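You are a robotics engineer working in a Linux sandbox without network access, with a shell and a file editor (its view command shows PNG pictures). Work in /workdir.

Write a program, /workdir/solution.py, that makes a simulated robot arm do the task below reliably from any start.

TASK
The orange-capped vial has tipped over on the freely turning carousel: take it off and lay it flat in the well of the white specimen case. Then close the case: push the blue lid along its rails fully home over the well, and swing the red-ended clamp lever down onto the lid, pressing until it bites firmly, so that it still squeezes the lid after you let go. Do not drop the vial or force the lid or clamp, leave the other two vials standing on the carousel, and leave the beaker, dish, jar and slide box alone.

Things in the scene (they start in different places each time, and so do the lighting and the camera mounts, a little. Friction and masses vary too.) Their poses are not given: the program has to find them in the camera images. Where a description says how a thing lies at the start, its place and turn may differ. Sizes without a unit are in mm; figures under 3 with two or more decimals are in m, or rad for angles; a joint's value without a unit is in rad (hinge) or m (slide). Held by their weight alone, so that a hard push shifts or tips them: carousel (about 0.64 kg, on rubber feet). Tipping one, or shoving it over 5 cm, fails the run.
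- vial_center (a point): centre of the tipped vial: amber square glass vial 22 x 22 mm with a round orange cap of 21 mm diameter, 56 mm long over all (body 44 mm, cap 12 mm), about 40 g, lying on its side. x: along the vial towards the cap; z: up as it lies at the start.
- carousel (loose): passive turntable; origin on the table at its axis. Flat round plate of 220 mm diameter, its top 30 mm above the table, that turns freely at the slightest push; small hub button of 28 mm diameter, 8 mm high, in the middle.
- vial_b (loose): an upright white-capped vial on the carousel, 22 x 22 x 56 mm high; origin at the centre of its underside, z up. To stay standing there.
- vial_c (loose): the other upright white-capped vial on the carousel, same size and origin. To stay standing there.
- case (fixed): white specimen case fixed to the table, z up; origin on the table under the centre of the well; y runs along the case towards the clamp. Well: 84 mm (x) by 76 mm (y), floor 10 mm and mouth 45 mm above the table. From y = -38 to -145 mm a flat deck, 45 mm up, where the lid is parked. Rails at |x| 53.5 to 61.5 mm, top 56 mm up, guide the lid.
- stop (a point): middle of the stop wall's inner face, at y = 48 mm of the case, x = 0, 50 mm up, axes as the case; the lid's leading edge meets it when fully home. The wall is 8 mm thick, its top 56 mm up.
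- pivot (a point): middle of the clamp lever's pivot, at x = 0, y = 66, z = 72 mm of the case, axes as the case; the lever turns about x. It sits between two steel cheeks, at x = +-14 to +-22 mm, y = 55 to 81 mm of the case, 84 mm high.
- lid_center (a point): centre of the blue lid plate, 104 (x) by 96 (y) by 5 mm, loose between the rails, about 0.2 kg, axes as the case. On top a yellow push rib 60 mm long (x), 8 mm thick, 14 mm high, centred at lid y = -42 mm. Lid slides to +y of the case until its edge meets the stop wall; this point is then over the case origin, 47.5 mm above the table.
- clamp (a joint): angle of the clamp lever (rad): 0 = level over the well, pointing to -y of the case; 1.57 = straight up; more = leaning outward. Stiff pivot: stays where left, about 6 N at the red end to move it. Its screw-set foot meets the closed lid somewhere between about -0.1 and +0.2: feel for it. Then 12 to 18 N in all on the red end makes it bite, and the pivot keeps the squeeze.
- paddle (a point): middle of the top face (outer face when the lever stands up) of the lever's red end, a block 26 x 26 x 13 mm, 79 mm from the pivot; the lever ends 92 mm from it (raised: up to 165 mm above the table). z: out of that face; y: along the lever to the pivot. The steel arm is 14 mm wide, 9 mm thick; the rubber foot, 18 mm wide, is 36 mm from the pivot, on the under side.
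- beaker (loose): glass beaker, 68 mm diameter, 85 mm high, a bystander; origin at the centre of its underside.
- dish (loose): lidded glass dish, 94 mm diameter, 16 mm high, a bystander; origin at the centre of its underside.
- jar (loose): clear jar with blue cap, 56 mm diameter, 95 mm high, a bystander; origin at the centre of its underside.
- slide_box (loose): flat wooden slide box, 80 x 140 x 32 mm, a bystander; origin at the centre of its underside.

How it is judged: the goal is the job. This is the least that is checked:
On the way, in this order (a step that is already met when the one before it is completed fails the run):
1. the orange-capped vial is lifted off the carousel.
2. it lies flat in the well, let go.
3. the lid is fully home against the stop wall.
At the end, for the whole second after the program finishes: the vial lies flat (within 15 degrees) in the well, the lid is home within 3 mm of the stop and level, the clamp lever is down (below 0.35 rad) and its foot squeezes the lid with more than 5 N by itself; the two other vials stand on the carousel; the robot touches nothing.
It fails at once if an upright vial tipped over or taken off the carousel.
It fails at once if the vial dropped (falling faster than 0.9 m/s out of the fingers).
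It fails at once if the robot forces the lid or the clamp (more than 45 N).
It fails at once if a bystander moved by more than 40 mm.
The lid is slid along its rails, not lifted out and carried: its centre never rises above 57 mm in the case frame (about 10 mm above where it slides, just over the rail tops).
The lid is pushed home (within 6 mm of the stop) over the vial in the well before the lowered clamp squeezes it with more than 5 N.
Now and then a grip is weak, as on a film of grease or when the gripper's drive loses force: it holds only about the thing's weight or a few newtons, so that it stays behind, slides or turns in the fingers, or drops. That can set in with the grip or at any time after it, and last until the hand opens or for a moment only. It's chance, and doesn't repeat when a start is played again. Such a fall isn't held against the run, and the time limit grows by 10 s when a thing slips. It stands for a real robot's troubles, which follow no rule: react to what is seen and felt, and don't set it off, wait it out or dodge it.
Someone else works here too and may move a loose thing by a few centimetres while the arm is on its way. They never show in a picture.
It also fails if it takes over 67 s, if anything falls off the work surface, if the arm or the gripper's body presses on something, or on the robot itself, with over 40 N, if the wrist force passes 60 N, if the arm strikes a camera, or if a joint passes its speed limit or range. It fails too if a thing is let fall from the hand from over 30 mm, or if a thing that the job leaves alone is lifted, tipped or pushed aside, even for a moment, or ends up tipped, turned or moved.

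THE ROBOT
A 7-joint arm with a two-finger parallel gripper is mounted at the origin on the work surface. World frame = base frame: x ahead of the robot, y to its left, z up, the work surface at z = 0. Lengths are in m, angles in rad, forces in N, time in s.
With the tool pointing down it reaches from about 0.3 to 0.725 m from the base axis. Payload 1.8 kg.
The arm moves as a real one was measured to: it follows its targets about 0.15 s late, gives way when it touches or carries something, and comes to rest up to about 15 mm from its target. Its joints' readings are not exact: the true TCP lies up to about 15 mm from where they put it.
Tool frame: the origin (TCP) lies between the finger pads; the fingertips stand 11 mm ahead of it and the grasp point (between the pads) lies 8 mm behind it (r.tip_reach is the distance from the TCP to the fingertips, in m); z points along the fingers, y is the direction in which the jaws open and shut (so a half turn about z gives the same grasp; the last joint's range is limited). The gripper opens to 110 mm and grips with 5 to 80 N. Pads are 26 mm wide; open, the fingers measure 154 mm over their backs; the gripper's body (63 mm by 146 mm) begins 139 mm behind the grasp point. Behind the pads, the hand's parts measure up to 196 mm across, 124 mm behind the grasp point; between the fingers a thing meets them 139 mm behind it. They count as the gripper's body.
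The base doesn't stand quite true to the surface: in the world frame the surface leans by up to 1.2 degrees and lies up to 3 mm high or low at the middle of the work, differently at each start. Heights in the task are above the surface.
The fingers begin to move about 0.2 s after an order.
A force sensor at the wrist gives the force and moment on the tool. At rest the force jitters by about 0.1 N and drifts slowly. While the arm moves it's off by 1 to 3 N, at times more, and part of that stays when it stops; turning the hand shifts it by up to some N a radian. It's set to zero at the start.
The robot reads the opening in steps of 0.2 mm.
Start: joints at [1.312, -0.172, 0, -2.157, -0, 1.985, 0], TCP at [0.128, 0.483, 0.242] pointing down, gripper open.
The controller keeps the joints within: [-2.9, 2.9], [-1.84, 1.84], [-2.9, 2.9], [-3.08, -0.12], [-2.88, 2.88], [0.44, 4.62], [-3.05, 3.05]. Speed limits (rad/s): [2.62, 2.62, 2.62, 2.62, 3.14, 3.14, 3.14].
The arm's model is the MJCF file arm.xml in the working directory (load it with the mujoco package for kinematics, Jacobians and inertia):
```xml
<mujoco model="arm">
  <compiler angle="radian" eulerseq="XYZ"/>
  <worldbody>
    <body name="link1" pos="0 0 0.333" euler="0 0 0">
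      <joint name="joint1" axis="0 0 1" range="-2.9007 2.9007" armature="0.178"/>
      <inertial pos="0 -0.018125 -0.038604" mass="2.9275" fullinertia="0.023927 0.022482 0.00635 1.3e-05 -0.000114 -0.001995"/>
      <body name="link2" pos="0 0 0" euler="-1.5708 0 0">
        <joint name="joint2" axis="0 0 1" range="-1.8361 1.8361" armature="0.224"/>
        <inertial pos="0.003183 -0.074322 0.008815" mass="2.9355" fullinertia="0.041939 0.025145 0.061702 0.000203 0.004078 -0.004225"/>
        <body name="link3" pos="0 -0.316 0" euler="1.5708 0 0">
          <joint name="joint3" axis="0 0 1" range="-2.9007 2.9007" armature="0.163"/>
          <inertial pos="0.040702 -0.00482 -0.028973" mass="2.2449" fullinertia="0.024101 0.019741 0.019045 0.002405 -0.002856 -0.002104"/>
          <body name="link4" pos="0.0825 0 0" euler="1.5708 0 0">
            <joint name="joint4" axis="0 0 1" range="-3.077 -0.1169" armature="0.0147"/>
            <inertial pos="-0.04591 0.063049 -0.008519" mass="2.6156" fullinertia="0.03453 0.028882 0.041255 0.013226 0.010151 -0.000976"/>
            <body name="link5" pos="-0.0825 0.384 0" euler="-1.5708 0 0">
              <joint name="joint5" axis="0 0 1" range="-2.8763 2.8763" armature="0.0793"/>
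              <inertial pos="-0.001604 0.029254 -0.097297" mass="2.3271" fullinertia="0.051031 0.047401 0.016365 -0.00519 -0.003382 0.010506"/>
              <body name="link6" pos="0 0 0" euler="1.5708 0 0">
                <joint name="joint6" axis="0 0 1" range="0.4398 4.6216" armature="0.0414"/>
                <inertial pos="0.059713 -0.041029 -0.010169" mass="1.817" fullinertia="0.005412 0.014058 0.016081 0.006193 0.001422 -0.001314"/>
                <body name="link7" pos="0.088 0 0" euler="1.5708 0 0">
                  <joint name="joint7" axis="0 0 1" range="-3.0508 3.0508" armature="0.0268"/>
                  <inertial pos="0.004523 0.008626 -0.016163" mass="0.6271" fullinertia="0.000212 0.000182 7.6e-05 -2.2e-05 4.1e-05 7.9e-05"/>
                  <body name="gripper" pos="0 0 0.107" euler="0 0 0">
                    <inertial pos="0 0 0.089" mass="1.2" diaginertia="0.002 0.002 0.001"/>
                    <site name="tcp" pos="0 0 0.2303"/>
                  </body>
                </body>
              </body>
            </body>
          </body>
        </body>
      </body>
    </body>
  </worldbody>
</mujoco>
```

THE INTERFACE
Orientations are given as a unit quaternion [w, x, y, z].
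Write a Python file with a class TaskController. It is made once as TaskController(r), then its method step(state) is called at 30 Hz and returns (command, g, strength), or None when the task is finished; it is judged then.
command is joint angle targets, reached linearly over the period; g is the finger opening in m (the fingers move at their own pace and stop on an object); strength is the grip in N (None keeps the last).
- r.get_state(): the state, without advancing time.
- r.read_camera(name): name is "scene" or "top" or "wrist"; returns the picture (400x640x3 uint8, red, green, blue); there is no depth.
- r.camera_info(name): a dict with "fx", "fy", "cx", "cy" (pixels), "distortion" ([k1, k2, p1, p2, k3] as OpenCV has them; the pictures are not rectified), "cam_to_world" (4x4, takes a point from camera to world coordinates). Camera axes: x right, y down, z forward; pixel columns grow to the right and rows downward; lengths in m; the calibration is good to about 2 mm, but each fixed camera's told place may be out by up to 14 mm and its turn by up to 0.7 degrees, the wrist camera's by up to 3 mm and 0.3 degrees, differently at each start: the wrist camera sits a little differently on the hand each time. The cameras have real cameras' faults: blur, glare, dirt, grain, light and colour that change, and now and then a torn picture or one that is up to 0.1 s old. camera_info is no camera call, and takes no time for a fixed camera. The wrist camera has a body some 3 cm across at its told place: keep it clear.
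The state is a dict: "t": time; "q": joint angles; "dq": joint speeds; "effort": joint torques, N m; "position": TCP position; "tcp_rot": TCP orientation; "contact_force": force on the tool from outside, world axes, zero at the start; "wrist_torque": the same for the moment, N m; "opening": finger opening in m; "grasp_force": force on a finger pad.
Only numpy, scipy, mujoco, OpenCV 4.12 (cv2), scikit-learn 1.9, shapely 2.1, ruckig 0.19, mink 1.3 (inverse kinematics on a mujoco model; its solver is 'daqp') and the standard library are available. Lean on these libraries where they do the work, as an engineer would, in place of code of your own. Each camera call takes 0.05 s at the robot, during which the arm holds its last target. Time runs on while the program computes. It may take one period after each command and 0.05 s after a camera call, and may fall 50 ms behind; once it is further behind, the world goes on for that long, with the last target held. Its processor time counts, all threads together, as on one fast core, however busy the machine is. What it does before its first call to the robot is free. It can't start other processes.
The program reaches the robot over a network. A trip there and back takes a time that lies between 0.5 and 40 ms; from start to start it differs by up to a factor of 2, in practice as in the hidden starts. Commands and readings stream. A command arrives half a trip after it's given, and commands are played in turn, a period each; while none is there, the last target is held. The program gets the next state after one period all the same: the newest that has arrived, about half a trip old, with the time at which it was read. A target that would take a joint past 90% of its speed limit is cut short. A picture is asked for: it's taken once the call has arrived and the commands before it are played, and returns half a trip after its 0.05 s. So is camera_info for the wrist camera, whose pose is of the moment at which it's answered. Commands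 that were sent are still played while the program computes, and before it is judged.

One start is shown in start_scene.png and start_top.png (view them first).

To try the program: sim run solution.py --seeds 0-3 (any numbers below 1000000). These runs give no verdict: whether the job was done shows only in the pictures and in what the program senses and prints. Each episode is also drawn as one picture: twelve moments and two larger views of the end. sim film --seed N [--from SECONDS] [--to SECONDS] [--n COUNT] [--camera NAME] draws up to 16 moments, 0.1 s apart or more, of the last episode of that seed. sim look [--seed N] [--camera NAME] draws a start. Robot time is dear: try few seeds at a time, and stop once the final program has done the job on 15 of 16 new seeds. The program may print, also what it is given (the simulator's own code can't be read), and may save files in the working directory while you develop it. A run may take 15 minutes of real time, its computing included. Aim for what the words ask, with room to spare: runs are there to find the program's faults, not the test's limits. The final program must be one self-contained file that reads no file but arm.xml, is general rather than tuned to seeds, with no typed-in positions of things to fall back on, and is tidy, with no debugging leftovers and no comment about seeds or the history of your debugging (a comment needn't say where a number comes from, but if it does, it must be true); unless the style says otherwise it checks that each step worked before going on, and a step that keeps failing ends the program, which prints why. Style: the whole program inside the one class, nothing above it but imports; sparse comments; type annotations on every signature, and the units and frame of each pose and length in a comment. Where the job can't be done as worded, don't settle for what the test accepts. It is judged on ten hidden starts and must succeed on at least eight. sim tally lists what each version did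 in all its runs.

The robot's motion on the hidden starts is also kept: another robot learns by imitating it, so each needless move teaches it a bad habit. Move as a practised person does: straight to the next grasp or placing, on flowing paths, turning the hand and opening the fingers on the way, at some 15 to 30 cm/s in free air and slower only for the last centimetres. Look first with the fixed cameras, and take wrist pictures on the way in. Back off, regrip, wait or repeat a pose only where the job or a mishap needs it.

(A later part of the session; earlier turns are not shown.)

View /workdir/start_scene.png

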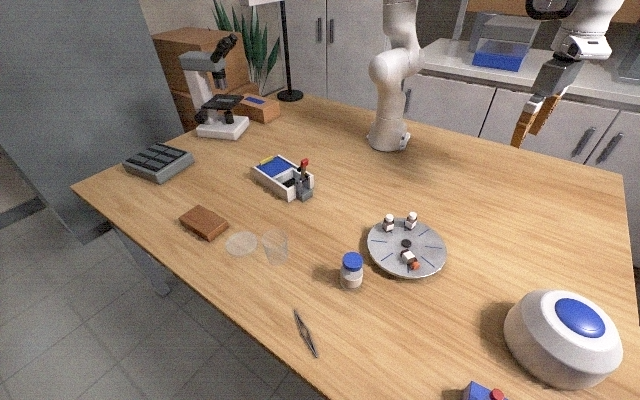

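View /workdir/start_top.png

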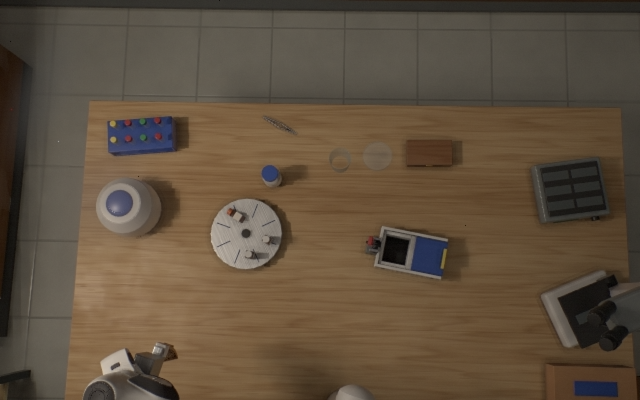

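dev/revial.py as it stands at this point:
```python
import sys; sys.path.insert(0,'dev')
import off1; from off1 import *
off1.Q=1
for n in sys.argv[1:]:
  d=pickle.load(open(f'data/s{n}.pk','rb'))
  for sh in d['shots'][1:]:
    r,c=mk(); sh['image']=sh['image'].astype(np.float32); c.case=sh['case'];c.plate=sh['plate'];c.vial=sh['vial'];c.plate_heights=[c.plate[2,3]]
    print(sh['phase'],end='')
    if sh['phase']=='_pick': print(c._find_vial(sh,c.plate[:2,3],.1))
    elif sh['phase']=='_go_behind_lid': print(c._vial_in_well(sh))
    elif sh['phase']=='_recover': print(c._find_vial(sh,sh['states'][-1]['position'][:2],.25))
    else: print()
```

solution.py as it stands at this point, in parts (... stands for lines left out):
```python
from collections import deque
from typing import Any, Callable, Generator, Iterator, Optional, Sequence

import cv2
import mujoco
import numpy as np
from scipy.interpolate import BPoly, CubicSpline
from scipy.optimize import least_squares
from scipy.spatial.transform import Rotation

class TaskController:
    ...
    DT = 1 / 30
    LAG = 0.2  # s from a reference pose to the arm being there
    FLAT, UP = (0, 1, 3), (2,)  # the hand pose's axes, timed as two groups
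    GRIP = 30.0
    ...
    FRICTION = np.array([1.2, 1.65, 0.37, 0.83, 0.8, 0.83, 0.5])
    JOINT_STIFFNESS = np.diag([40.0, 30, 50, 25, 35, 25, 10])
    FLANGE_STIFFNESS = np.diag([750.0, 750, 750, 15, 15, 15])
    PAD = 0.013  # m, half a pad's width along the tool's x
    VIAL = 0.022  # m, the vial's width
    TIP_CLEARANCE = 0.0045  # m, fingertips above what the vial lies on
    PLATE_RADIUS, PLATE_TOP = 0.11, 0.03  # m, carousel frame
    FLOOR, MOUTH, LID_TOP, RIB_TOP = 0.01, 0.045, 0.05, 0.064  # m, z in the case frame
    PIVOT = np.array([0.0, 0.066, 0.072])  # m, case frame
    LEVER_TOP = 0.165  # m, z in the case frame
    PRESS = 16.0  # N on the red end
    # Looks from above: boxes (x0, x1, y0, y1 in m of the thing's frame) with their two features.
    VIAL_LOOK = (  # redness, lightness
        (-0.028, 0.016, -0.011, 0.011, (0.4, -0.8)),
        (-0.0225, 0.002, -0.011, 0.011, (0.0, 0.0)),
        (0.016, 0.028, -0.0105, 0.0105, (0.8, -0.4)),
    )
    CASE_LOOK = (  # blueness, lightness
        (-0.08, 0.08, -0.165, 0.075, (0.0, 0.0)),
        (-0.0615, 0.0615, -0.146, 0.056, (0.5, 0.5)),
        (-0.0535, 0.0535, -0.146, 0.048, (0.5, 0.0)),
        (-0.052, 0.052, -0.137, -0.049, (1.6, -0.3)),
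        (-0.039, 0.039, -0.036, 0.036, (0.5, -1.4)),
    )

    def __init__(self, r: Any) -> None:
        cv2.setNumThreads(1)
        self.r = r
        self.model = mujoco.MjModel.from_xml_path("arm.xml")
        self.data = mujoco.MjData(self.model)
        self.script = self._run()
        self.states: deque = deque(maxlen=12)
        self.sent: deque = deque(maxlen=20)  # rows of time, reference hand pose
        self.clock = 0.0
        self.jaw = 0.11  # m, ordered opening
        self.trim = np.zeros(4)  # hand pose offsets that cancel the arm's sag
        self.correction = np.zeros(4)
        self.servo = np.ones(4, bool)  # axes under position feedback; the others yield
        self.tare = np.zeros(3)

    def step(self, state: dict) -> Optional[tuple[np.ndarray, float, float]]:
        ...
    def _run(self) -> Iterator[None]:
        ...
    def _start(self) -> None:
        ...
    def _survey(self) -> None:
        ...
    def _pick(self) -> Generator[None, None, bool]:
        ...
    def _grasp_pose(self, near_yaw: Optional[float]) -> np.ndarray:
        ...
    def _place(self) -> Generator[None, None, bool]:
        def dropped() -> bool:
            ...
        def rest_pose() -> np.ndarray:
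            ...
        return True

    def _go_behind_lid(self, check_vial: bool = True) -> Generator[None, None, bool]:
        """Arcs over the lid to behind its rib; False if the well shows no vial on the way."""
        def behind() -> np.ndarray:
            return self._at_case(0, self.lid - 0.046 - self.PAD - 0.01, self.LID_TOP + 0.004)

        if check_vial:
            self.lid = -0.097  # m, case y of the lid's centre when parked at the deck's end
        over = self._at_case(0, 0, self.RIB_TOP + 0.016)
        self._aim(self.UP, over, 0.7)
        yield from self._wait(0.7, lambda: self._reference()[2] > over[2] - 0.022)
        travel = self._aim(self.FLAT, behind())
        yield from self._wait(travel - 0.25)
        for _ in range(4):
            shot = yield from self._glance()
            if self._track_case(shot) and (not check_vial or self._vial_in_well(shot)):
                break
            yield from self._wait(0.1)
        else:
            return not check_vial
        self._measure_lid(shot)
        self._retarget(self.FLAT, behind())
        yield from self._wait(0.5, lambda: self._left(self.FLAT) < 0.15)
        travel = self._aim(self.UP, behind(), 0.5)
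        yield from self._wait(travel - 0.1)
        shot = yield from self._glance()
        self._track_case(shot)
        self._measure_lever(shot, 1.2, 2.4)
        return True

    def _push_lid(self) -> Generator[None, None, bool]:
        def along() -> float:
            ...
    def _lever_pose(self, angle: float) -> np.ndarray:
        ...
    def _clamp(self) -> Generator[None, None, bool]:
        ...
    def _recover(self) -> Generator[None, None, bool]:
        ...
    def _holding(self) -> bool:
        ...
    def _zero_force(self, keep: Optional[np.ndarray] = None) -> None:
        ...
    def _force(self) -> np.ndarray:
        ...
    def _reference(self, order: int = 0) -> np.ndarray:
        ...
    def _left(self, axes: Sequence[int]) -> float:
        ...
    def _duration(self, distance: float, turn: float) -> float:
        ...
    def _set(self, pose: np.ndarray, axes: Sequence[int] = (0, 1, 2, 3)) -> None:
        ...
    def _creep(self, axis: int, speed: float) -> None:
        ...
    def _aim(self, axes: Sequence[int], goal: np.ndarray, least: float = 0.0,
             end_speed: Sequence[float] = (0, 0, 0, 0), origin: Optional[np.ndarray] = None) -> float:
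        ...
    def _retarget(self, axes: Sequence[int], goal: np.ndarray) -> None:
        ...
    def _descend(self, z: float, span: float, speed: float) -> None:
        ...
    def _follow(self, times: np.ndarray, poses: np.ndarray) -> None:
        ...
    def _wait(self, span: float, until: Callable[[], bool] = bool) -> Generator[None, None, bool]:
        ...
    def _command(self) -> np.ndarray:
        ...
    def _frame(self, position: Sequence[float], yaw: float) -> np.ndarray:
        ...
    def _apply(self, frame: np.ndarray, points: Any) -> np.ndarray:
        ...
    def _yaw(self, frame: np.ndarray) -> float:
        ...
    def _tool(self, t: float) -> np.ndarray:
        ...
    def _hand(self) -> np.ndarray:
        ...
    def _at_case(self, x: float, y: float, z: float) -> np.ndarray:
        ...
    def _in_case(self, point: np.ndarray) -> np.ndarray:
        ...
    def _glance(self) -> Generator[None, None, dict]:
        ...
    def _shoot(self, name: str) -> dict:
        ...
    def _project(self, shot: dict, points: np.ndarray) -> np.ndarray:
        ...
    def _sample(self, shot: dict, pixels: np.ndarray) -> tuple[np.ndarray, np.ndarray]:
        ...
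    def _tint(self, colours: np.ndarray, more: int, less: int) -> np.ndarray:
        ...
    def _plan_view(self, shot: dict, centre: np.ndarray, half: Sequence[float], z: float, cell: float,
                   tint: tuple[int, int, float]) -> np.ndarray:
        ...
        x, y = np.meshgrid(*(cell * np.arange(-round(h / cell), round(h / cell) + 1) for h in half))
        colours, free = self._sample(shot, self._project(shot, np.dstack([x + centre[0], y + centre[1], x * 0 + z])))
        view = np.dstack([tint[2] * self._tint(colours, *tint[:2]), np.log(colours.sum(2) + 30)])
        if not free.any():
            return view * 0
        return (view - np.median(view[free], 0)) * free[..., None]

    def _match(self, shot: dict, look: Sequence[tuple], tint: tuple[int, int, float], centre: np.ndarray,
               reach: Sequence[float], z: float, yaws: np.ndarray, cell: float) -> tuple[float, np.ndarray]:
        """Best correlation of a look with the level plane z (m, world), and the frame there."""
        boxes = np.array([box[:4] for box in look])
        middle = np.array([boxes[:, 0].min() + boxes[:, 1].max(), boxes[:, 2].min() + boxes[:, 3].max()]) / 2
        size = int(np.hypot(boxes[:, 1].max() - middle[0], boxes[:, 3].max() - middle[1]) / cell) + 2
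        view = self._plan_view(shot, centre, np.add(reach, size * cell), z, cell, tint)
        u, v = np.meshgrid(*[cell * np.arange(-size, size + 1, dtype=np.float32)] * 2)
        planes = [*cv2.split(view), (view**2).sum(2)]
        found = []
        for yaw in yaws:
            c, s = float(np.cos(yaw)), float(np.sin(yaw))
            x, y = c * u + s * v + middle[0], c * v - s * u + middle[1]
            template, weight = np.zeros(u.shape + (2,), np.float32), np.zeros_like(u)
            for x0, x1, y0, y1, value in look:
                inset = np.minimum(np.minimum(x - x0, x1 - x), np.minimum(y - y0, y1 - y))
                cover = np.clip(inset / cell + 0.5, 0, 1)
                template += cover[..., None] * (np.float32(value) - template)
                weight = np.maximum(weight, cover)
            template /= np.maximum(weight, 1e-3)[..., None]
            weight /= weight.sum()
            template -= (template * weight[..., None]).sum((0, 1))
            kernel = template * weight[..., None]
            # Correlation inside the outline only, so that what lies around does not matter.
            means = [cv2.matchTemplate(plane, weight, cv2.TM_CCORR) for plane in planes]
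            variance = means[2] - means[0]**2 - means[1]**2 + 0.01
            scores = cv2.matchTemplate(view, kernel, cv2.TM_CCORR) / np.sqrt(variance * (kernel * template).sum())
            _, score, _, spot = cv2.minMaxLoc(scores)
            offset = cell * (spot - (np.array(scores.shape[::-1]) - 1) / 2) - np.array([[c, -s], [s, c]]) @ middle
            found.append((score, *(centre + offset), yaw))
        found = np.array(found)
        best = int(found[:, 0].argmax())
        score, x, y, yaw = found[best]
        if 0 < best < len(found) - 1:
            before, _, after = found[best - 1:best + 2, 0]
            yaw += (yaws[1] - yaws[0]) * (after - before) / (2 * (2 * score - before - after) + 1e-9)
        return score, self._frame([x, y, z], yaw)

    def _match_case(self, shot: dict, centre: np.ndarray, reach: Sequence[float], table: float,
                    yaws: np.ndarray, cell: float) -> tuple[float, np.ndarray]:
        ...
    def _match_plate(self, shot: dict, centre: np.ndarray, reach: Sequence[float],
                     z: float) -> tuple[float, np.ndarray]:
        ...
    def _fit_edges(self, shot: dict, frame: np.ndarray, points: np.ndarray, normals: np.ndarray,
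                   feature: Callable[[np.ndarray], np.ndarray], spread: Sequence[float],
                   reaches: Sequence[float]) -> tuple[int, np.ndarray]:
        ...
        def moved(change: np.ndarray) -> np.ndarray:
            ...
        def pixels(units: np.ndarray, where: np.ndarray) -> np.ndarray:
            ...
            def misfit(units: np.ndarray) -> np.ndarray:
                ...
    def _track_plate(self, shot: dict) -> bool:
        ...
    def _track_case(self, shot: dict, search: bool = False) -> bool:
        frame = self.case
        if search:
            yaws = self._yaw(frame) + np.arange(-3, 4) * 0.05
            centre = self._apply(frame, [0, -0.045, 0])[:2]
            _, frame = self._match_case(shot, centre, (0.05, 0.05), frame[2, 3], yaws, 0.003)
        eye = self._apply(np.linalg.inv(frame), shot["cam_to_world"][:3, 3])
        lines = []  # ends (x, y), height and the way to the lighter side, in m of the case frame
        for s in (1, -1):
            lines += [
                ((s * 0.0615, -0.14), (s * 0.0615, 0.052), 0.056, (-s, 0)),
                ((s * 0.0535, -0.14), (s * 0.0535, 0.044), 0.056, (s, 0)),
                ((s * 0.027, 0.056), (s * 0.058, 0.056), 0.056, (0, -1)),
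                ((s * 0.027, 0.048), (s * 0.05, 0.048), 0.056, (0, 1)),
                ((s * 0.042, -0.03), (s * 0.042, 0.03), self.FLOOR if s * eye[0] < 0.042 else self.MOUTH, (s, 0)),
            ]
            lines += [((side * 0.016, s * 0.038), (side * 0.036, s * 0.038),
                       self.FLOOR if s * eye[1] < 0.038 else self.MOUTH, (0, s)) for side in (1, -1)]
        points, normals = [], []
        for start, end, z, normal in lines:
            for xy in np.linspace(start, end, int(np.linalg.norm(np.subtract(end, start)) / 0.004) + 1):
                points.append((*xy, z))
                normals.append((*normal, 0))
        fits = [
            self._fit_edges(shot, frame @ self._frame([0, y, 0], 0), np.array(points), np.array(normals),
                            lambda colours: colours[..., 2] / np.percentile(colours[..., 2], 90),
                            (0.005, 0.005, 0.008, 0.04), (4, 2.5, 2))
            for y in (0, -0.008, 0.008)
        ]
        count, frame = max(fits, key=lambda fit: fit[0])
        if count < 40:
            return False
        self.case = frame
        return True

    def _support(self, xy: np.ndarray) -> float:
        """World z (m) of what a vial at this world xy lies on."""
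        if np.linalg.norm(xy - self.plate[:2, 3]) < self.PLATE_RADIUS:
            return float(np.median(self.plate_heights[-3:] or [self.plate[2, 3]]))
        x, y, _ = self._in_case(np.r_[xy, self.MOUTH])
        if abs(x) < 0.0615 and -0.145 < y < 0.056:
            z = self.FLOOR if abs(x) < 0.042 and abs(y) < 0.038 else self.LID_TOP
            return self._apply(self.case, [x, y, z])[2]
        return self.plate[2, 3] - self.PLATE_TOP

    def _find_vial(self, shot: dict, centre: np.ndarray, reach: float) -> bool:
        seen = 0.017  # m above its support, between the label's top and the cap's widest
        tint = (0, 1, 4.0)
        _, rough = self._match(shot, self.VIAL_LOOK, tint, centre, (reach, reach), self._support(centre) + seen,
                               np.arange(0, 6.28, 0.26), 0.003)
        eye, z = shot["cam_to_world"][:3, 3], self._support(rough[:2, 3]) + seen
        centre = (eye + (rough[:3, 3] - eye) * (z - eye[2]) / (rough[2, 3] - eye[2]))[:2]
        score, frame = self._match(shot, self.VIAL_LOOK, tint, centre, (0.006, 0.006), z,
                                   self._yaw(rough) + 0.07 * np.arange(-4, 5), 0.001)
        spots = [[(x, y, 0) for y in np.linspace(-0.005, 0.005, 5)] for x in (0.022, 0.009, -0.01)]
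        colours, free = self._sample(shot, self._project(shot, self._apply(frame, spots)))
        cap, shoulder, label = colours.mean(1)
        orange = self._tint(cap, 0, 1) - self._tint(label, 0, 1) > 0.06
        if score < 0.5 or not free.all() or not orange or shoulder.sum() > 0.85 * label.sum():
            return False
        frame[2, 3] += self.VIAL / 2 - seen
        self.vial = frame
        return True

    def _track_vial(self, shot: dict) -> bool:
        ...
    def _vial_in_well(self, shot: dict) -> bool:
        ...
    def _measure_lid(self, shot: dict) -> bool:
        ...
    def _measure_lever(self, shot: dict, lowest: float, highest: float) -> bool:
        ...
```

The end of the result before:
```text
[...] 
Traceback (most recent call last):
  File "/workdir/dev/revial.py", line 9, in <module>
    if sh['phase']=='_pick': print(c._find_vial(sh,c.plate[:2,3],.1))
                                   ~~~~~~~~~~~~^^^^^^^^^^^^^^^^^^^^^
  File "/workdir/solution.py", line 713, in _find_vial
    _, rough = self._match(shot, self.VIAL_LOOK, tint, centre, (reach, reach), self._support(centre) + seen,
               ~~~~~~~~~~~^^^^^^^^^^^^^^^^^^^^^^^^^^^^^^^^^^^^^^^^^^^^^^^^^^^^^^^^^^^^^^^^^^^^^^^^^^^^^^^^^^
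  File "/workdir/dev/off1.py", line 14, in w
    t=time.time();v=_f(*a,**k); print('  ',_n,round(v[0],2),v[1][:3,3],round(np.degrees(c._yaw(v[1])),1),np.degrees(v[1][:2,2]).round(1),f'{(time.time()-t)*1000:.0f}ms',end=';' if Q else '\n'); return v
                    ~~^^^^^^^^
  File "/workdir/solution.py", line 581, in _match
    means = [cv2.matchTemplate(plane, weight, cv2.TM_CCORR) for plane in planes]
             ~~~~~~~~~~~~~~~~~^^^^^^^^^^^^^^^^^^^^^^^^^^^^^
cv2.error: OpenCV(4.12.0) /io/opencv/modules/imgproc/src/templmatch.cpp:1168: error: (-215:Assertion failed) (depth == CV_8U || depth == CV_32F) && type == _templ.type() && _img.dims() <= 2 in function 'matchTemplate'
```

```bash
cd /workdir; sed -i 's/x, y = c \* u + s \* v + middle\[0\], c \* v - s \* u + middle\[1\]/x, y = np.float32([c * u + s * v + middle[0], c * v - s * u + middle[1]])/' solution.py; wc -l solution.py; python dev/off1.py | sed 's/\[ *-\?0\. *-\?0\.\]//g'; python dev/revial.py 0
```

```text
760 solution.py
   _match_plate 1.4 [0.544 0.316 0.03 ] 0.0  14ms;   _match 0.86 [ 0.5786 -0.1318  0.05  ] 15.2  133ms;   _match 0.8 [0.55  0.376 0.047] 69.9  32ms;   _match 0.82 [0.551 0.376 0.047] 69.5  21ms;
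   _match_plate 1.35 [0.616 0.192 0.03 ] 0.0  13ms;   _match 0.87 [ 0.4557 -0.1665  0.05  ] -15.7  131ms;   _match 0.8 [0.559 0.162 0.047] 61.5  32ms;   _match 0.82 [0.561 0.161 0.047] 61.6  21ms;
   _match_plate 1.4 [0.48  0.204 0.03 ] 0.0  11ms;   _match 0.9 [ 0.4347 -0.1245  0.05  ] -13.7  131ms;   _match 0.81 [0.405 0.207 0.047] 65.5  32ms;   _match 0.84 [0.407 0.206 0.047] 67.9  21ms;
   _match_plate 1.39 [0.596 0.156 0.03 ] 0.0  12ms;   _match 0.87 [ 0.5187 -0.1665  0.05  ] -14.2  132ms;   _match 0.86 [0.641 0.123 0.047] -144.6  32ms;   _match 0.87 [0.641 0.123 0.047] -145.2  21ms;
   _match_plate 1.37 [0.548 0.268 0.03 ] 0.0  12ms;   _match 0.84 [0.5195 0.0027 0.05  ] -7.1  131ms;   _match 0.82 [0.563 0.208 0.047] 179.0  32ms;   _match 0.82 [0.563 0.209 0.047] 177.8  21ms;
   _match_plate 1.37 [0.448 0.26  0.03 ] 0.0  12ms;   _match 0.83 [ 0.57  -0.228  0.05 ] 0.0  130ms;   _match 0.79 [0.52  0.296 0.047] 127.6  32ms;   _match 0.81 [0.519 0.297 0.047] 126.6  21ms;
   _match_plate 1.37 [0.44 0.16 0.03] 0.0  12ms;   _match 0.87 [ 0.423 -0.214  0.05 ] 0.0  129ms;   _match 0.8 [0.401 0.178 0.047] -27.5  32ms;   _match 0.83 [0.401 0.177 0.047] -26.2  21ms;
   _match_plate 1.4 [0.464 0.252 0.03 ] 0.0  11ms;   _match 0.85 [ 0.5497 -0.1514  0.05  ] 10.4  130ms;   _match 0.81 [0.488 0.195 0.047] 144.9  32ms;   _match 0.84 [0.487 0.195 0.047] 143.8  21ms;
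   _match_plate 1.42 [0.568 0.148 0.03 ] 0.0  12ms;   _match 0.9 [ 0.4915 -0.1723  0.05  ] -7.1  132ms;   _match 0.79 [0.535 0.082 0.047] -2.5  33ms;   _match 0.82 [0.534 0.081 0.047] -7.6  21ms;
   _match_plate 1.26 [0.4   0.324 0.03 ] 0.0  11ms;   _match 0.85 [ 0.4657 -0.2634  0.05  ] 9.6  131ms;   _match 0.8 [0.379 0.291 0.047] 58.1  33ms;   _match 0.81 [0.378 0.291 0.047] 58.4  21ms;
   _match_plate 1.38 [0.44  0.368 0.03 ] 0.0  11ms;   _match 0.81 [ 0.6377 -0.0825  0.05  ] -11.4  130ms;   _match 0.84 [0.488 0.272 0.047] -62.7  32ms;   _match 0.84 [0.49  0.273 0.047] -60.5  21ms;
   _match_plate 1.36 [0.504 0.236 0.03 ] 0.0  12ms;   _match 0.81 [ 0.5965 -0.0813  0.05  ] -7.1  130ms;   _match 0.85 [0.543 0.251 0.047] -151.6  32ms;   _match 0.85 [0.543 0.251 0.047] -152.0  21ms;
   _match_plate 1.33 [0.516 0.316 0.03 ] 0.0  16ms;   _match 0.87 [ 0.4915 -0.0673  0.05  ] -7.1  129ms;   _match 0.83 [0.606 0.265 0.047] -29.7  32ms;   _match 0.82 [0.607 0.266 0.047] -28.2  21ms;
   _match_plate 1.27 [0.58 0.16 0.03] 0.0  15ms;   _match 0.89 [ 0.5467 -0.1105  0.05  ] -14.9  130ms;   _match 0.87 [0.634 0.169 0.047] -120.4  32ms;   _match 0.87 [0.633 0.17  0.047] -119.3  21ms;
   _match_plate 1.38 [0.484 0.168 0.03 ] 0.0  16ms;   _match 0.85 [ 0.4456 -0.0688  0.05  ] 13.5  129ms;   _match 0.84 [0.454 0.12  0.047] -97.7  32ms;   _match 0.87 [0.455 0.12  0.047] -97.1  21ms;
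   _match_plate 1.39 [0.516 0.268 0.03 ] 0.0  17ms;   _match 0.82 [ 0.5117 -0.0055  0.05  ] -14.6  130ms;   _match 0.84 [0.483 0.295 0.047] -126.6  32ms;   _match 0.86 [0.485 0.294 0.047] -126.4  21ms;
   _match_plate 1.4 [0.48  0.204 0.03 ] 0.0  9ms
   _match 0.9 [ 0.4347 -0.1245  0.05  ] -13.7  132ms
   _match 0.81 [0.405 0.207 0.047] 65.5  33ms
   _match 0.84 [0.407 0.206 0.047] 67.9  21ms
car18
   _match_plate 1.31 [0.476 0.188 0.03 ] 0.0  2ms
   _fit_edges 69 [0.4772 0.1901 0.0329] 0.0  7ms
   _match 0.79 [0.4982 0.0911 0.0499] -58.8  32ms
   _match 0.78 [0.4992 0.0921 0.0499] -56.3  21ms
True
car12
   _match_plate 1.09 [0.4732 0.1901 0.0329] 0.0  2ms
   _fit_edges 56 [0.4756 0.1926 0.032 ] 0.0  5ms
   _match 0.68 [0.5506 0.2376 0.0495] 21.7  32ms
   _match 0.68 [0.5506 0.2376 0.0495] 19.6  21ms
True
case22
   _match 0.4 [ 0.4259 -0.1414  0.0529] -13.5  35ms
   _fit_edges 83 [ 0.4251 -0.1441  0.001 ] -13.1  9ms
   _fit_edges 89 [ 0.4244 -0.1476  0.0006] -12.9  8ms
   _fit_edges 90 [ 0.4254 -0.1435  0.0008] -12.8  8ms
(True, True, 1.6300000000000001)
case15
   _fit_edges 81 [ 0.4238 -0.1442  0.    ] -12.8  9ms
   _fit_edges 82 [ 0.4238 -0.1442  0.0003] -12.8  7ms
   _fit_edges 79 [ 0.4238 -0.1442  0.0003] -12.8  8ms
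(True, True, 1.6800000000000004)
case9
   _fit_edges 75 [ 0.4239 -0.1417 -0.0003] -12.7  7ms
   _fit_edges 48 [ 0.4212 -0.1535 -0.0004] -12.8  8ms
   _fit_edges 76 [ 0.4239 -0.1407  0.0002] -13.5  9ms
(True, True, 1.6700000000000006)
   _match_plate 1.35 [0.616 0.192 0.03 ] 0.0  17ms
   _match 0.87 [ 0.4557 -0.1665  0.05  ] -15.7  133ms
   _match 0.8 [0.559 0.162 0.047] 61.5  33ms
   _match 0.82 [0.561 0.161 0.047] 61.6  22ms
car18
   _match_plate 1.31 [0.616 0.176 0.03 ] 0.0  3ms
   _fit_edges 64 [0.6151 0.1783 0.0394] 0.0  5ms
   _match 0.84 [0.5641 0.1453 0.0564] 63.1  33ms
   _match 0.86 [0.5631 0.1463 0.0564] 64.2  22ms
True
car12
   _match_plate 1.16 [0.6151 0.1783 0.0394] 0.0  2ms
   _fit_edges 56 [0.6141 0.1806 0.0386] 0.0  5ms
   _match 0.7 [0.7101 0.1566 0.056 ] -18.4  34ms
   _match 0.69 [0.7091 0.1556 0.056 ] -22.6  22ms
True
case22
   _match 0.42 [ 0.4582 -0.1675  0.0594] -24.3  37ms
   _fit_edges 80 [ 0.4571 -0.1721  0.0067] -14.8  10ms
   _fit_edges 83 [ 0.4538 -0.184   0.0064] -15.0  8ms
   _fit_edges 79 [ 0.461  -0.157   0.0067] -14.8  9ms
(True, True, 1.8100000000000005)
case15
   _fit_edges 88 [ 0.4529 -0.1837  0.005 ] -14.8  8ms
   _fit_edges 62 [ 0.4498 -0.1957  0.0051] -14.8  9ms
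   _fit_edges 86 [ 0.4529 -0.1836  0.0051] -14.9  8ms
(True, True, 1.8400000000000007)
case9
   _fit_edges 80 [ 0.4535 -0.1812  0.0046] -14.9  9ms
   _fit_edges 56 [ 0.4505 -0.1929  0.0045] -14.8  8ms
   _fit_edges 74 [ 0.4539 -0.1793  0.0046] -15.0  7ms
(True, True, 1.8500000000000008)
   _match_plate 1.4 [0.544 0.316 0.03 ] 0.0  10ms
   _match 0.86 [ 0.5786 -0.1318  0.05  ] 15.2  138ms
   _match 0.8 [0.55  0.376 0.047] 69.9  32ms
   _match 0.82 [0.551 0.376 0.047] 69.5  21ms
car18
   _match_plate 1.28 [0.568 0.284 0.03 ] 0.0  2ms
   _fit_edges 65 [0.5696 0.2856 0.0359] 0.0  4ms
   _match 0.83 [0.5726 0.3456 0.0529] 71.5  32ms
   _match 0.86 [0.5716 0.3446 0.0529] 71.2  21ms
True
car12
   _match_plate 0.97 [0.5616 0.2896 0.0359] 0.0  2ms
   _fit_edges 56 [0.5683 0.2875 0.0351] 0.0  4ms
   _match 0.84 [0.5683 0.3475 0.0525] 71.8  32ms
   _match 0.87 [0.5703 0.3465 0.0525] 71.7  21ms
True
case22
   _match 0.29 [ 0.5982 -0.1712  0.0559] 15.6  33ms
   _fit_edges 63 [ 0.5978 -0.1725  0.0054] 16.5  7ms
   _fit_edges 61 [ 0.5979 -0.1725  0.0053] 16.5  6ms
   _fit_edges 61 [ 0.5978 -0.1724  0.0055] 16.6  7ms
(True, True, 2.020000000000001)
case15
   _fit_edges 59 [ 0.5977 -0.1699  0.0052] 17.1  6ms
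   _fit_edges 39 [ 0.6009 -0.1793  0.0054] 17.7  6ms
   _fit_edges 61 [ 0.5976 -0.1698  0.0051] 17.0  6ms
(True, True, 2.020000000000001)
case9
   _fit_edges 51 [ 0.5977 -0.1672  0.005 ] 17.1  6ms
   _fit_edges 22 [ 0.6012 -0.179   0.005 ] 16.7  6ms
   _fit_edges 51 [ 0.5977 -0.1672  0.005 ] 17.1  6ms
(True, True, 2.020000000000001)
_pick   _match 0.79 [0.709 0.117 0.047] 38.0 [0. 0.] 32ms;   _match 0.8 [0.7272 0.1029 0.017 ] 39.2 [0. 0.] 21ms;True
_pick   _match 0.79 [0.6934 0.1236 0.0602] -2.5 [0. 0.] 31ms;   _match 0.8 [0.6934 0.1246 0.0602] 8.7 [0. 0.] 21ms;True
_pick   _match 0.84 [0.5626 0.15   0.0568] 64.4 [0. 0.] 31ms;   _match 0.87 [0.5616 0.15   0.0568] 65.1 [0. 0.] 20ms;True
_pick   _match 0.85 [0.5619 0.1494 0.0558] 65.1 [0. 0.] 31ms;   _match 0.87 [0.5609 0.1494 0.0558] 65.8 [0. 0.] 20ms;True
_pick   _match 0.84 [0.5588 0.1527 0.0561] 66.0 [0. 0.] 31ms;   _match 0.87 [0.5608 0.1507 0.0561] 67.9 [0. 0.] 21ms;True
_pick   _match 0.85 [0.5624 0.1507 0.0565] 64.7 [0. 0.] 31ms;   _match 0.88 [0.5614 0.1507 0.0565] 65.7 [0. 0.] 21ms;True
_pick   _match 0.85 [0.5595 0.1498 0.0557] 64.8 [0. 0.] 32ms;   _match 0.88 [0.5615 0.1498 0.0557] 65.8 [0. 0.] 21ms;True
_pick   _match 0.85 [0.5588 0.1519 0.0556] 63.7 [0. 0.] 32ms;   _match 0.88 [0.5608 0.1499 0.0556] 65.9 [0. 0.] 21ms;True
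_place
_place
_place
_go_behind_lid   _match 0.78 [ 0.4493 -0.1881  0.0315] 74.9 [0. 0.] 31ms;   _match 0.8 [ 0.4483 -0.1871  0.0315] 75.8 [0. 0.] 21ms;True
_go_behind_lid   _match 0.81 [ 0.4467 -0.1868  0.0285] 75.1 [0. 0.] 31ms;   _match 0.84 [ 0.4477 -0.1858  0.0285] 75.9 [0. 0.] 21ms;True
_go_behind_lid   _match 0.82 [ 0.4462 -0.1844  0.0279] 74.9 [0. 0.] 31ms;   _match 0.85 [ 0.4472 -0.1854  0.0279] 75.9 [0. 0.] 21ms;True
_go_behind_lid   _match 0.81 [ 0.4461 -0.1841  0.0278] 74.8 [0. 0.] 31ms;   _match 0.85 [ 0.4471 -0.1851  0.0278] 75.5 [0. 0.] 21ms;True
_recover   _match 0.85 [ 0.4451 -0.1864  0.0253] 74.4 [0. 0.] 76ms;   _match 0.86 [ 0.4458 -0.1881  0.0281] 75.4 [0. 0.] 20ms;True
_recover   _match 0.82 [ 0.4472 -0.1887  0.0253] 74.6 [0. 0.] 77ms;   _match 0.85 [ 0.4458 -0.1874  0.0281] 75.1 [0. 0.] 21ms;True
_recover   _match 0.83 [ 0.445  -0.1864  0.0253] 74.6 [0. 0.] 75ms;   _match 0.85 [ 0.4467 -0.1881  0.0281] 75.1 [0. 0.] 21ms;True
```

```bash
cd /workdir; python - <<'E'
s=open('solution.py').read()
s=s.replace("        (-0.08, 0.08, -0.165, 0.075, (0.0, 0.0)),\n","        (-0.07, 0.07, -0.155, 0.065, (0.0, 0.0)),\n")
a=s.index("    def _match(self"); b=s.index("        found = np.array(found)")
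s=s[:a]+'''    @lru_cache(maxsize=400)
    def _stencil(self, look: tuple, yaw: float, cell: float) -> tuple[np.ndarray, ...]:
        """A look's correlation kernel, its inside and rim weights, and its middle (m, world axes)."""
        corners = np.array([box[:4] for box in look]).reshape(-1, 2, 2)
        low, high = corners[:, :, 0].min(0), corners[:, :, 1].max(0)
        turn = self._frame((0, 0, 0), yaw)[:2, :2]
        size = int(np.linalg.norm(high - low) / 2 / cell + 0.005 / cell) + 1
        grid = np.dstack(np.meshgrid(*[cell * np.arange(-size, size + 1)] * 2)) @ turn + (low + high) / 2
        x, y = grid[..., 0], grid[..., 1]
        paint, depth = np.zeros(grid.shape), np.full(x.shape, -1.0)
        for x0, x1, y0, y1, value in look:
            inset = np.minimum(np.minimum(x - x0, x1 - x), np.minimum(y - y0, y1 - y))
            share = np.where(depth < -cell / 2, inset > -cell / 2, np.clip(inset / cell + 0.5, 0, 1))
            paint += share[..., None] * (value - paint)
            depth = np.maximum(depth, inset)
        inside = np.clip(depth / cell + 0.5, 0, 1)
        rim = (depth < -0.002) & (depth > -0.008)
        inside, rim = inside / inside.sum(), rim / rim.sum()
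        paint -= (paint * inside[..., None]).sum((0, 1))
        kernel = paint * inside[..., None]
        kernel /= np.sqrt((kernel * paint).sum())
        return np.float32(kernel), np.float32(inside), np.float32(rim), turn @ (low + high) / 2

    def _match(self, shot: dict, look: tuple, tint: tuple[int, int, float], centre: np.ndarray,
               reach: Sequence[float], z: float, yaws: np.ndarray, cell: float) -> tuple[float, np.ndarray]:
        """Best correlation of a look with the level plane z (m, world), and the frame there.

        The surroundings may have any colour, but count against a match the more uneven they are.
        """
        stencils = [self._stencil(look, round(float(yaw), 3), cell) for yaw in yaws]
        view = self._plan_view(shot, centre, np.add(reach, len(stencils[0][0]) // 2 * cell), z, cell, tint)
        planes = [*cv2.split(view), (view**2).sum(2)]
        found = []
        for yaw, (kernel, inside, rim, middle) in zip(yaws, stencils):
            variance = 0.03 + cv2.matchTemplate(planes[2], inside + rim, cv2.TM_CCORR)
            for weight, plane in product((inside, rim), planes[:2]):
                variance -= cv2.matchTemplate(plane, weight, cv2.TM_CCORR) ** 2
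            scores = cv2.matchTemplate(view, kernel, cv2.TM_CCORR) / np.sqrt(variance)
            _, score, _, spot = cv2.minMaxLoc(scores)
            found.append((score, *(centre + cell * (spot - (np.array(scores.shape[::-1]) - 1) / 2) - middle), yaw))
'''+s[b:]
s=s.replace("from collections import deque\n","from collections import deque\nfrom functools import lru_cache\nfrom itertools import product\n")
s=s.replace("for x in (0.022, 0.009, -0.01)]","for x in (0.022, 0.009, -0.01, -0.026)]").replace("cap, shoulder, label = colours","cap, shoulder, label, base = colours")
s=s.replace("if score < 0.5 or not free.all() or not orange or shoulder.sum() > 0.85 * label.sum():","if score < 0.5 or not free.all() or not orange or max(shoulder.sum(), base.sum()) > 0.85 * label.sum():")
s=s.replace("self._yaw(rough) + 0.07 * np.arange(-4, 5), 0.001)","0.07 * (round(self._yaw(rough) / 0.07) + np.arange(-3, 4)), 0.001)")

a=s.index("        eye = self._apply(np.linalg.inv(frame)"); b=s.index("        if count < 40:")
s=s[:a]+'''        eye = self._apply(np.linalg.inv(frame), shot["cam_to_world"][:3, 3])
        bold, faint = [], []  # edges: ends (x, y), height and way to the lighter side, m in the case frame
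        for s in (1, -1):
            bold.append(((s * 0.0615, -0.14), (s * 0.0615, 0.052), 0.056, (-s, 0)))
            faint.append(((s * 0.0535, -0.14), (s * 0.0535, 0.044), 0.056, (s, 0)))
            faint.append(((s * 0.027, 0.048), (s * 0.05, 0.048), 0.056, (0, 1)))
            if eye[1] < 0.056:
                faint.append(((s * 0.027, 0.056), (s * 0.058, 0.056), 0.056, (0, -1)))
            if self.lid < -0.08:  # the black floor ends at a wall's foot, or behind its top
                z = [self.FLOOR if s * eye[i] < half else self.MOUTH for i, half in enumerate((0.042, 0.038))]
                bold.append(((s * 0.042, -0.03), (s * 0.042, 0.03), z[0], (s, 0)))
                bold += [((side * 0.014, s * 0.038), (side * 0.036, s * 0.038), z[1], (0, s)) for side in (1, -1)]
        _, frame = self._fit_edges(shot, frame, *self._along(bold), lambda colours: np.log(colours[..., 2] + 10),
                                   (0.01, 0.01, 0.006, 0.04), (7, 4))
        count, frame = self._fit_edges(shot, frame, *self._along(bold + faint),
                                       lambda colours: colours[..., 2] / np.percentile(colours[..., 2], 90),
                                       (0.004, 0.004, 0.008, 0.04), (2.5, 2))
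'''+s[b:]
s=s.replace('''    def _support(self''','''    def _along(self, edges: list) -> tuple[np.ndarray, np.ndarray]:
        """Points and normals along straight level edges."""
        rows = np.array([
            (*xy, z, *normal, 0) for start, end, z, normal in edges
            for xy in np.linspace(start, end, int(np.linalg.norm(np.subtract(end, start)) / 0.003) + 1)
        ])
        return rows[:, :3], rows[:, 3:]

    def _support(self''')
s=s.replace('''        self.tare = np.zeros(3)
''','''        self.tare = np.zeros(3)
        self.lid = -0.097  # m, case y of the lid's centre; as far back as the deck allows until seen
''')
s=s.replace('''        if check_vial:
            self.lid = -0.097  # m, case y of the lid's centre when parked at the deck's end
''','')
s=s.replace("yaws = self._yaw(frame) + np.arange(-3, 4) * 0.05\n","yaws = np.array([self._yaw(frame)])\n")
open('solution.py','w').write(s)
E
python dev/off1.py | sed 's/\[ *-\?0\. *-\?0\.\]//g';python dev/revial.py 0
```

```text
   _match_plate 1.4 [0.544 0.316 0.03 ] 0.0  12ms;   _match 0.77 [ 0.5786 -0.1318  0.05  ] 15.4  118ms;   _match 0.71 [0.55  0.376 0.047] 69.8  36ms;   _match 0.73 [0.551 0.376 0.047] 70.2  26ms;
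   _match_plate 1.35 [0.616 0.192 0.03 ] 0.0  10ms;   _match 0.81 [ 0.4557 -0.1665  0.05  ] -15.7  117ms;   _match 0.66 [0.562 0.159 0.047] 60.9  35ms;   _match 0.67 [0.561 0.16  0.047] 62.1  26ms;
   _match_plate 1.4 [0.48  0.204 0.03 ] 0.0  10ms;   _match 0.86 [ 0.4347 -0.1245  0.05  ] -13.7  115ms;   _match 0.73 [0.405 0.207 0.047] 67.0  35ms;   _match 0.78 [0.407 0.206 0.047] 68.1  26ms;
   _match_plate 1.39 [0.596 0.156 0.03 ] 0.0  10ms;   _match 0.81 [ 0.5187 -0.1665  0.05  ] -14.3  114ms;   _match 0.78 [0.641 0.123 0.047] -142.5  35ms;   _match 0.79 [0.641 0.122 0.047] -144.1  25ms;
   _match_plate 1.37 [0.548 0.268 0.03 ] 0.0  11ms;   _match 0.75 [0.5195 0.0027 0.05  ] -7.1  115ms;   _match 0.72 [0.563 0.208 0.047] 179.7  35ms;   _match 0.72 [0.563 0.209 0.047] 179.2  26ms;
   _match_plate 1.37 [0.448 0.26  0.03 ] 0.0  11ms;   _match 0.77 [ 0.5637 -0.2284  0.05  ] 4.2  116ms;   _match 0.67 [0.52  0.296 0.047] 129.7  36ms;   _match 0.69 [0.519 0.296 0.047] 127.9  26ms;
   _match_plate 1.37 [0.44 0.16 0.03] 0.0  10ms;   _match 0.81 [ 0.423 -0.214  0.05 ] 0.0  117ms;   _match 0.63 [0.401 0.178 0.047] -26.6  35ms;   _match 0.65 [0.401 0.177 0.047] -26.7  26ms;
   _match_plate 1.4 [0.464 0.252 0.03 ] 0.0  10ms;   _match 0.8 [ 0.5497 -0.1514  0.05  ] 10.5  117ms;   _match 0.7 [0.488 0.195 0.047] 146.1  35ms;   _match 0.73 [0.487 0.195 0.047] 144.1  26ms;
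   _match_plate 1.42 [0.568 0.148 0.03 ] 0.0  11ms;   _match 0.84 [ 0.4915 -0.1723  0.05  ] -7.1  117ms;   _match 0.69 [0.535 0.082 0.047] -2.5  36ms;   _match 0.73 [0.534 0.081 0.047] -8.6  26ms;
   _match_plate 1.26 [0.4   0.324 0.03 ] 0.0  10ms;   _match 0.77 [ 0.4657 -0.2634  0.05  ] 9.4  118ms;   _match 0.63 [0.379 0.291 0.047] 57.9  36ms;   _match 0.63 [0.378 0.291 0.047] 58.0  27ms;
   _match_plate 1.38 [0.44  0.368 0.03 ] 0.0  11ms;   _match 0.72 [ 0.6377 -0.0825  0.05  ] -11.5  120ms;   _match 0.72 [0.479 0.32  0.047] -118.3  36ms;   _match 0.75 [0.478 0.32  0.047] -116.1  27ms;
   _match_plate 1.36 [0.504 0.236 0.03 ] 0.0  11ms;   _match 0.74 [ 0.5965 -0.0813  0.05  ] -7.1  121ms;   _match 0.7 [0.543 0.251 0.047] -151.6  36ms;   _match 0.7 [0.543 0.251 0.047] -152.4  26ms;
   _match_plate 1.33 [0.516 0.316 0.03 ] 0.0  11ms;   _match 0.78 [ 0.4915 -0.0673  0.05  ] -7.1  118ms;   _match 0.58 [0.492 0.355 0.047] -61.7  36ms;   _match 0.58 [0.493 0.355 0.047] -66.0  26ms;
   _match_plate 1.27 [0.58 0.16 0.03] 0.0  10ms;   _match 0.81 [ 0.5467 -0.1105  0.05  ] -14.8  116ms;   _match 0.76 [0.634 0.169 0.047] -120.3  36ms;   _match 0.76 [0.633 0.17  0.047] -118.9  26ms;
   _match_plate 1.38 [0.484 0.168 0.03 ] 0.0  10ms;   _match 0.76 [ 0.4456 -0.0688  0.05  ] 13.4  117ms;   _match 0.77 [0.454 0.12  0.047] -97.8  35ms;   _match 0.79 [0.455 0.12  0.047] -97.9  26ms;
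   _match_plate 1.39 [0.516 0.268 0.03 ] 0.0  10ms;   _match 0.73 [ 0.5117 -0.0055  0.05  ] -14.8  118ms;   _match 0.75 [0.483 0.295 0.047] -126.6  36ms;   _match 0.76 [0.485 0.294 0.047] -126.5  26ms;
   _match_plate 1.4 [0.48  0.204 0.03 ] 0.0  9ms
   _match 0.86 [ 0.4347 -0.1245  0.05  ] -13.7  118ms
   _match 0.73 [0.405 0.207 0.047] 67.0  36ms
   _match 0.78 [0.407 0.206 0.047] 68.1  26ms
car18
   _match_plate 1.31 [0.476 0.188 0.03 ] 0.0  2ms
   _fit_edges 69 [0.4772 0.1901 0.0329] 0.0  8ms
   _match 0.66 [0.4052 0.1871 0.0499] 70.6  32ms
   _match 0.7 [0.4042 0.1891 0.0499] 69.3  23ms
False
car12
   _match_plate 1.09 [0.4732 0.1901 0.0329] 0.0  2ms
   _fit_edges 56 [0.4756 0.1926 0.032 ] 0.0  4ms
   _match 0.51 [0.4786 0.0936 0.0495] -137.6  32ms
   _match 0.49 [0.4796 0.0936 0.0495] -143.0  26ms
False
case22
   _match 0.34 [ 0.4259 -0.1414  0.0529] -13.7  8ms
   _fit_edges 51 [ 0.4245 -0.1484  0.0012] -12.4  6ms
   _fit_edges 119 [ 0.4244 -0.148   0.0004] -12.8  5ms
(True, True, 1.6900000000000004)
case15
   _fit_edges 56 [ 0.4241 -0.1453  0.001 ] -12.3  5ms
   _fit_edges 110 [ 0.4237 -0.1446  0.0001] -12.7  5ms
(True, True, 1.6800000000000004)
case9
   _fit_edges 52 [ 0.4241 -0.1424  0.001 ] -12.4  5ms
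   _fit_edges 98 [ 0.4239 -0.1419 -0.0003] -12.7  5ms
(True, True, 1.6900000000000004)
   _match_plate 1.35 [0.616 0.192 0.03 ] 0.0  14ms
   _match 0.81 [ 0.4557 -0.1665  0.05  ] -15.7  118ms
   _match 0.66 [0.562 0.159 0.047] 60.9  36ms
   _match 0.67 [0.561 0.16  0.047] 62.1  26ms
car18
   _match_plate 1.31 [0.616 0.176 0.03 ] 0.0  2ms
   _fit_edges 64 [0.6151 0.1783 0.0394] 0.0  5ms
   _match 0.74 [0.5641 0.1453 0.0564] 63.3  32ms
   _match 0.76 [0.5631 0.1463 0.0564] 64.6  23ms
True
car12
   _match_plate 1.16 [0.6151 0.1783 0.0394] 0.0  2ms
   _fit_edges 56 [0.6141 0.1806 0.0386] 0.0  5ms
   _match 0.52 [0.5781 0.0936 0.056 ] -132.1  32ms
   _match 0.49 [0.5781 0.0946 0.056 ] -135.5  26ms
False
case22
   _match 0.36 [ 0.4578 -0.1712  0.0594] -15.7  8ms
   _fit_edges 51 [ 0.4568 -0.1752  0.0064] -12.8  6ms
   _fit_edges 106 [ 0.4569 -0.1733  0.006 ] -14.3  5ms
(True, True, 1.6700000000000004)
case15
   _fit_edges 59 [ 0.4528 -0.1849  0.0071] -14.8  5ms
   _fit_edges 118 [ 0.4528 -0.1842  0.005 ] -14.9  5ms
(True, True, 1.8400000000000007)
case9
   _fit_edges 55 [ 0.4535 -0.182   0.006 ] -14.7  5ms
   _fit_edges 108 [ 0.4534 -0.1815  0.0047] -14.8  5ms
(True, True, 1.8600000000000005)
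   _match_plate 1.4 [0.544 0.316 0.03 ] 0.0  9ms
   _match 0.77 [ 0.5786 -0.1318  0.05  ] 15.4  120ms
   _match 0.71 [0.55  0.376 0.047] 69.8  36ms
   _match 0.73 [0.551 0.376 0.047] 70.2  26ms
car18
   _match_plate 1.28 [0.568 0.284 0.03 ] 0.0  2ms
   _fit_edges 65 [0.5696 0.2856 0.0359] 0.0  5ms
   _match 0.73 [0.5726 0.3456 0.0529] 72.5  32ms
   _match 0.75 [0.5716 0.3446 0.0529] 72.6  24ms
True
car12
   _match_plate 0.97 [0.5616 0.2896 0.0359] 0.0  2ms
   _fit_edges 56 [0.5683 0.2875 0.0351] 0.0  5ms
   _match 0.73 [0.5683 0.3475 0.0525] 72.8  32ms
   _match 0.76 [0.5703 0.3465 0.0525] 72.9  22ms
True
case22
   _match 0.23 [ 0.5982 -0.1712  0.0559] 15.4  8ms
   _fit_edges 20 [ 0.5988 -0.1764  0.0091] 16.7  5ms
   _fit_edges 65 [ 0.5988 -0.1738  0.0049] 17.4  5ms
(True, True, 2.040000000000001)
case15
   _fit_edges 34 [ 0.5978 -0.1716  0.0074] 17.1  5ms
   _fit_edges 72 [ 0.598  -0.1708  0.005 ] 17.3  5ms
(True, True, 2.040000000000001)
case9
   _fit_edges 23 [ 0.5985 -0.1688  0.0064] 17.7  5ms
   _fit_edges 55 [ 0.5978 -0.1678  0.005 ] 16.8  5ms
(True, True, 2.040000000000001)
_pick   _match 0.61 [0.568 0.147 0.047] 68.7 [0. 0.] 37ms;   _match 0.67 [0.567 0.147 0.047] 67.4 [0. 0.] 26ms;False
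_pick   _match 0.6 [0.6934 0.1236 0.0602] -2.5 [0. 0.] 36ms;   _match 0.6 [0.6934 0.1246 0.0602] 4.1 [0. 0.] 26ms;True
_pick   _match 0.75 [0.5626 0.15   0.0568] 64.2 [0. 0.] 36ms;   _match 0.78 [0.5616 0.15   0.0568] 65.4 [0. 0.] 27ms;True
_pick   _match 0.75 [0.5619 0.1494 0.0558] 64.8 [0. 0.] 36ms;   _match 0.79 [0.5619 0.1494 0.0558] 66.4 [0. 0.] 27ms;True
_pick   _match 0.75 [0.5618 0.1497 0.0561] 68.1 [0. 0.] 36ms;   _match 0.8 [0.5618 0.1507 0.0561] 68.9 [0. 0.] 26ms;True
_pick   _match 0.76 [0.5624 0.1507 0.0565] 66.1 [0. 0.] 35ms;   _match 0.79 [0.5614 0.1507 0.0565] 66.1 [0. 0.] 26ms;True
_pick   _match 0.77 [0.5625 0.1498 0.0557] 65.6 [0. 0.] 36ms;   _match 0.8 [0.5615 0.1498 0.0557] 65.1 [0. 0.] 26ms;True
_pick   _match 0.73 [0.5588 0.1519 0.0556] 65.5 [0. 0.] 36ms;   _match 0.77 [0.5618 0.1499 0.0556] 66.6 [0. 0.] 26ms;True
_place
_place
_place
_go_behind_lid   _match 0.55 [ 0.4493 -0.1851  0.0315] 74.9 [0. 0.] 44ms;   _match 0.57 [ 0.4483 -0.1861  0.0315] 75.3 [0. 0.] 26ms;True
_go_behind_lid   _match 0.56 [ 0.4467 -0.1838  0.0285] 75.4 [0. 0.] 43ms;   _match 0.59 [ 0.4477 -0.1858  0.0285] 75.9 [0. 0.] 27ms;True
_go_behind_lid   _match 0.59 [ 0.4462 -0.1844  0.0279] 75.4 [0. 0.] 43ms;   _match 0.61 [ 0.4482 -0.1854  0.0279] 75.6 [0. 0.] 27ms;True
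_go_behind_lid   _match 0.59 [ 0.4461 -0.1841  0.0278] 75.8 [0. 0.] 42ms;   _match 0.61 [ 0.4481 -0.1851  0.0278] 76.2 [0. 0.] 26ms;True
_recover   _match 0.65 [ 0.4451 -0.1864  0.0253] 74.7 [0. 0.] 87ms;   _match 0.65 [ 0.4468 -0.1881  0.0281] 74.9 [0. 0.] 25ms;True
_recover   _match 0.62 [ 0.4472 -0.1857  0.0253] 74.7 [0. 0.] 87ms;   _match 0.64 [ 0.4458 -0.1874  0.0281] 75.6 [0. 0.] 26ms;True
_recover   _match 0.63 [ 0.445  -0.1864  0.0253] 74.6 [0. 0.] 87ms;   _match 0.64 [ 0.4467 -0.1881  0.0281] 74.9 [0. 0.] 25ms;True
```

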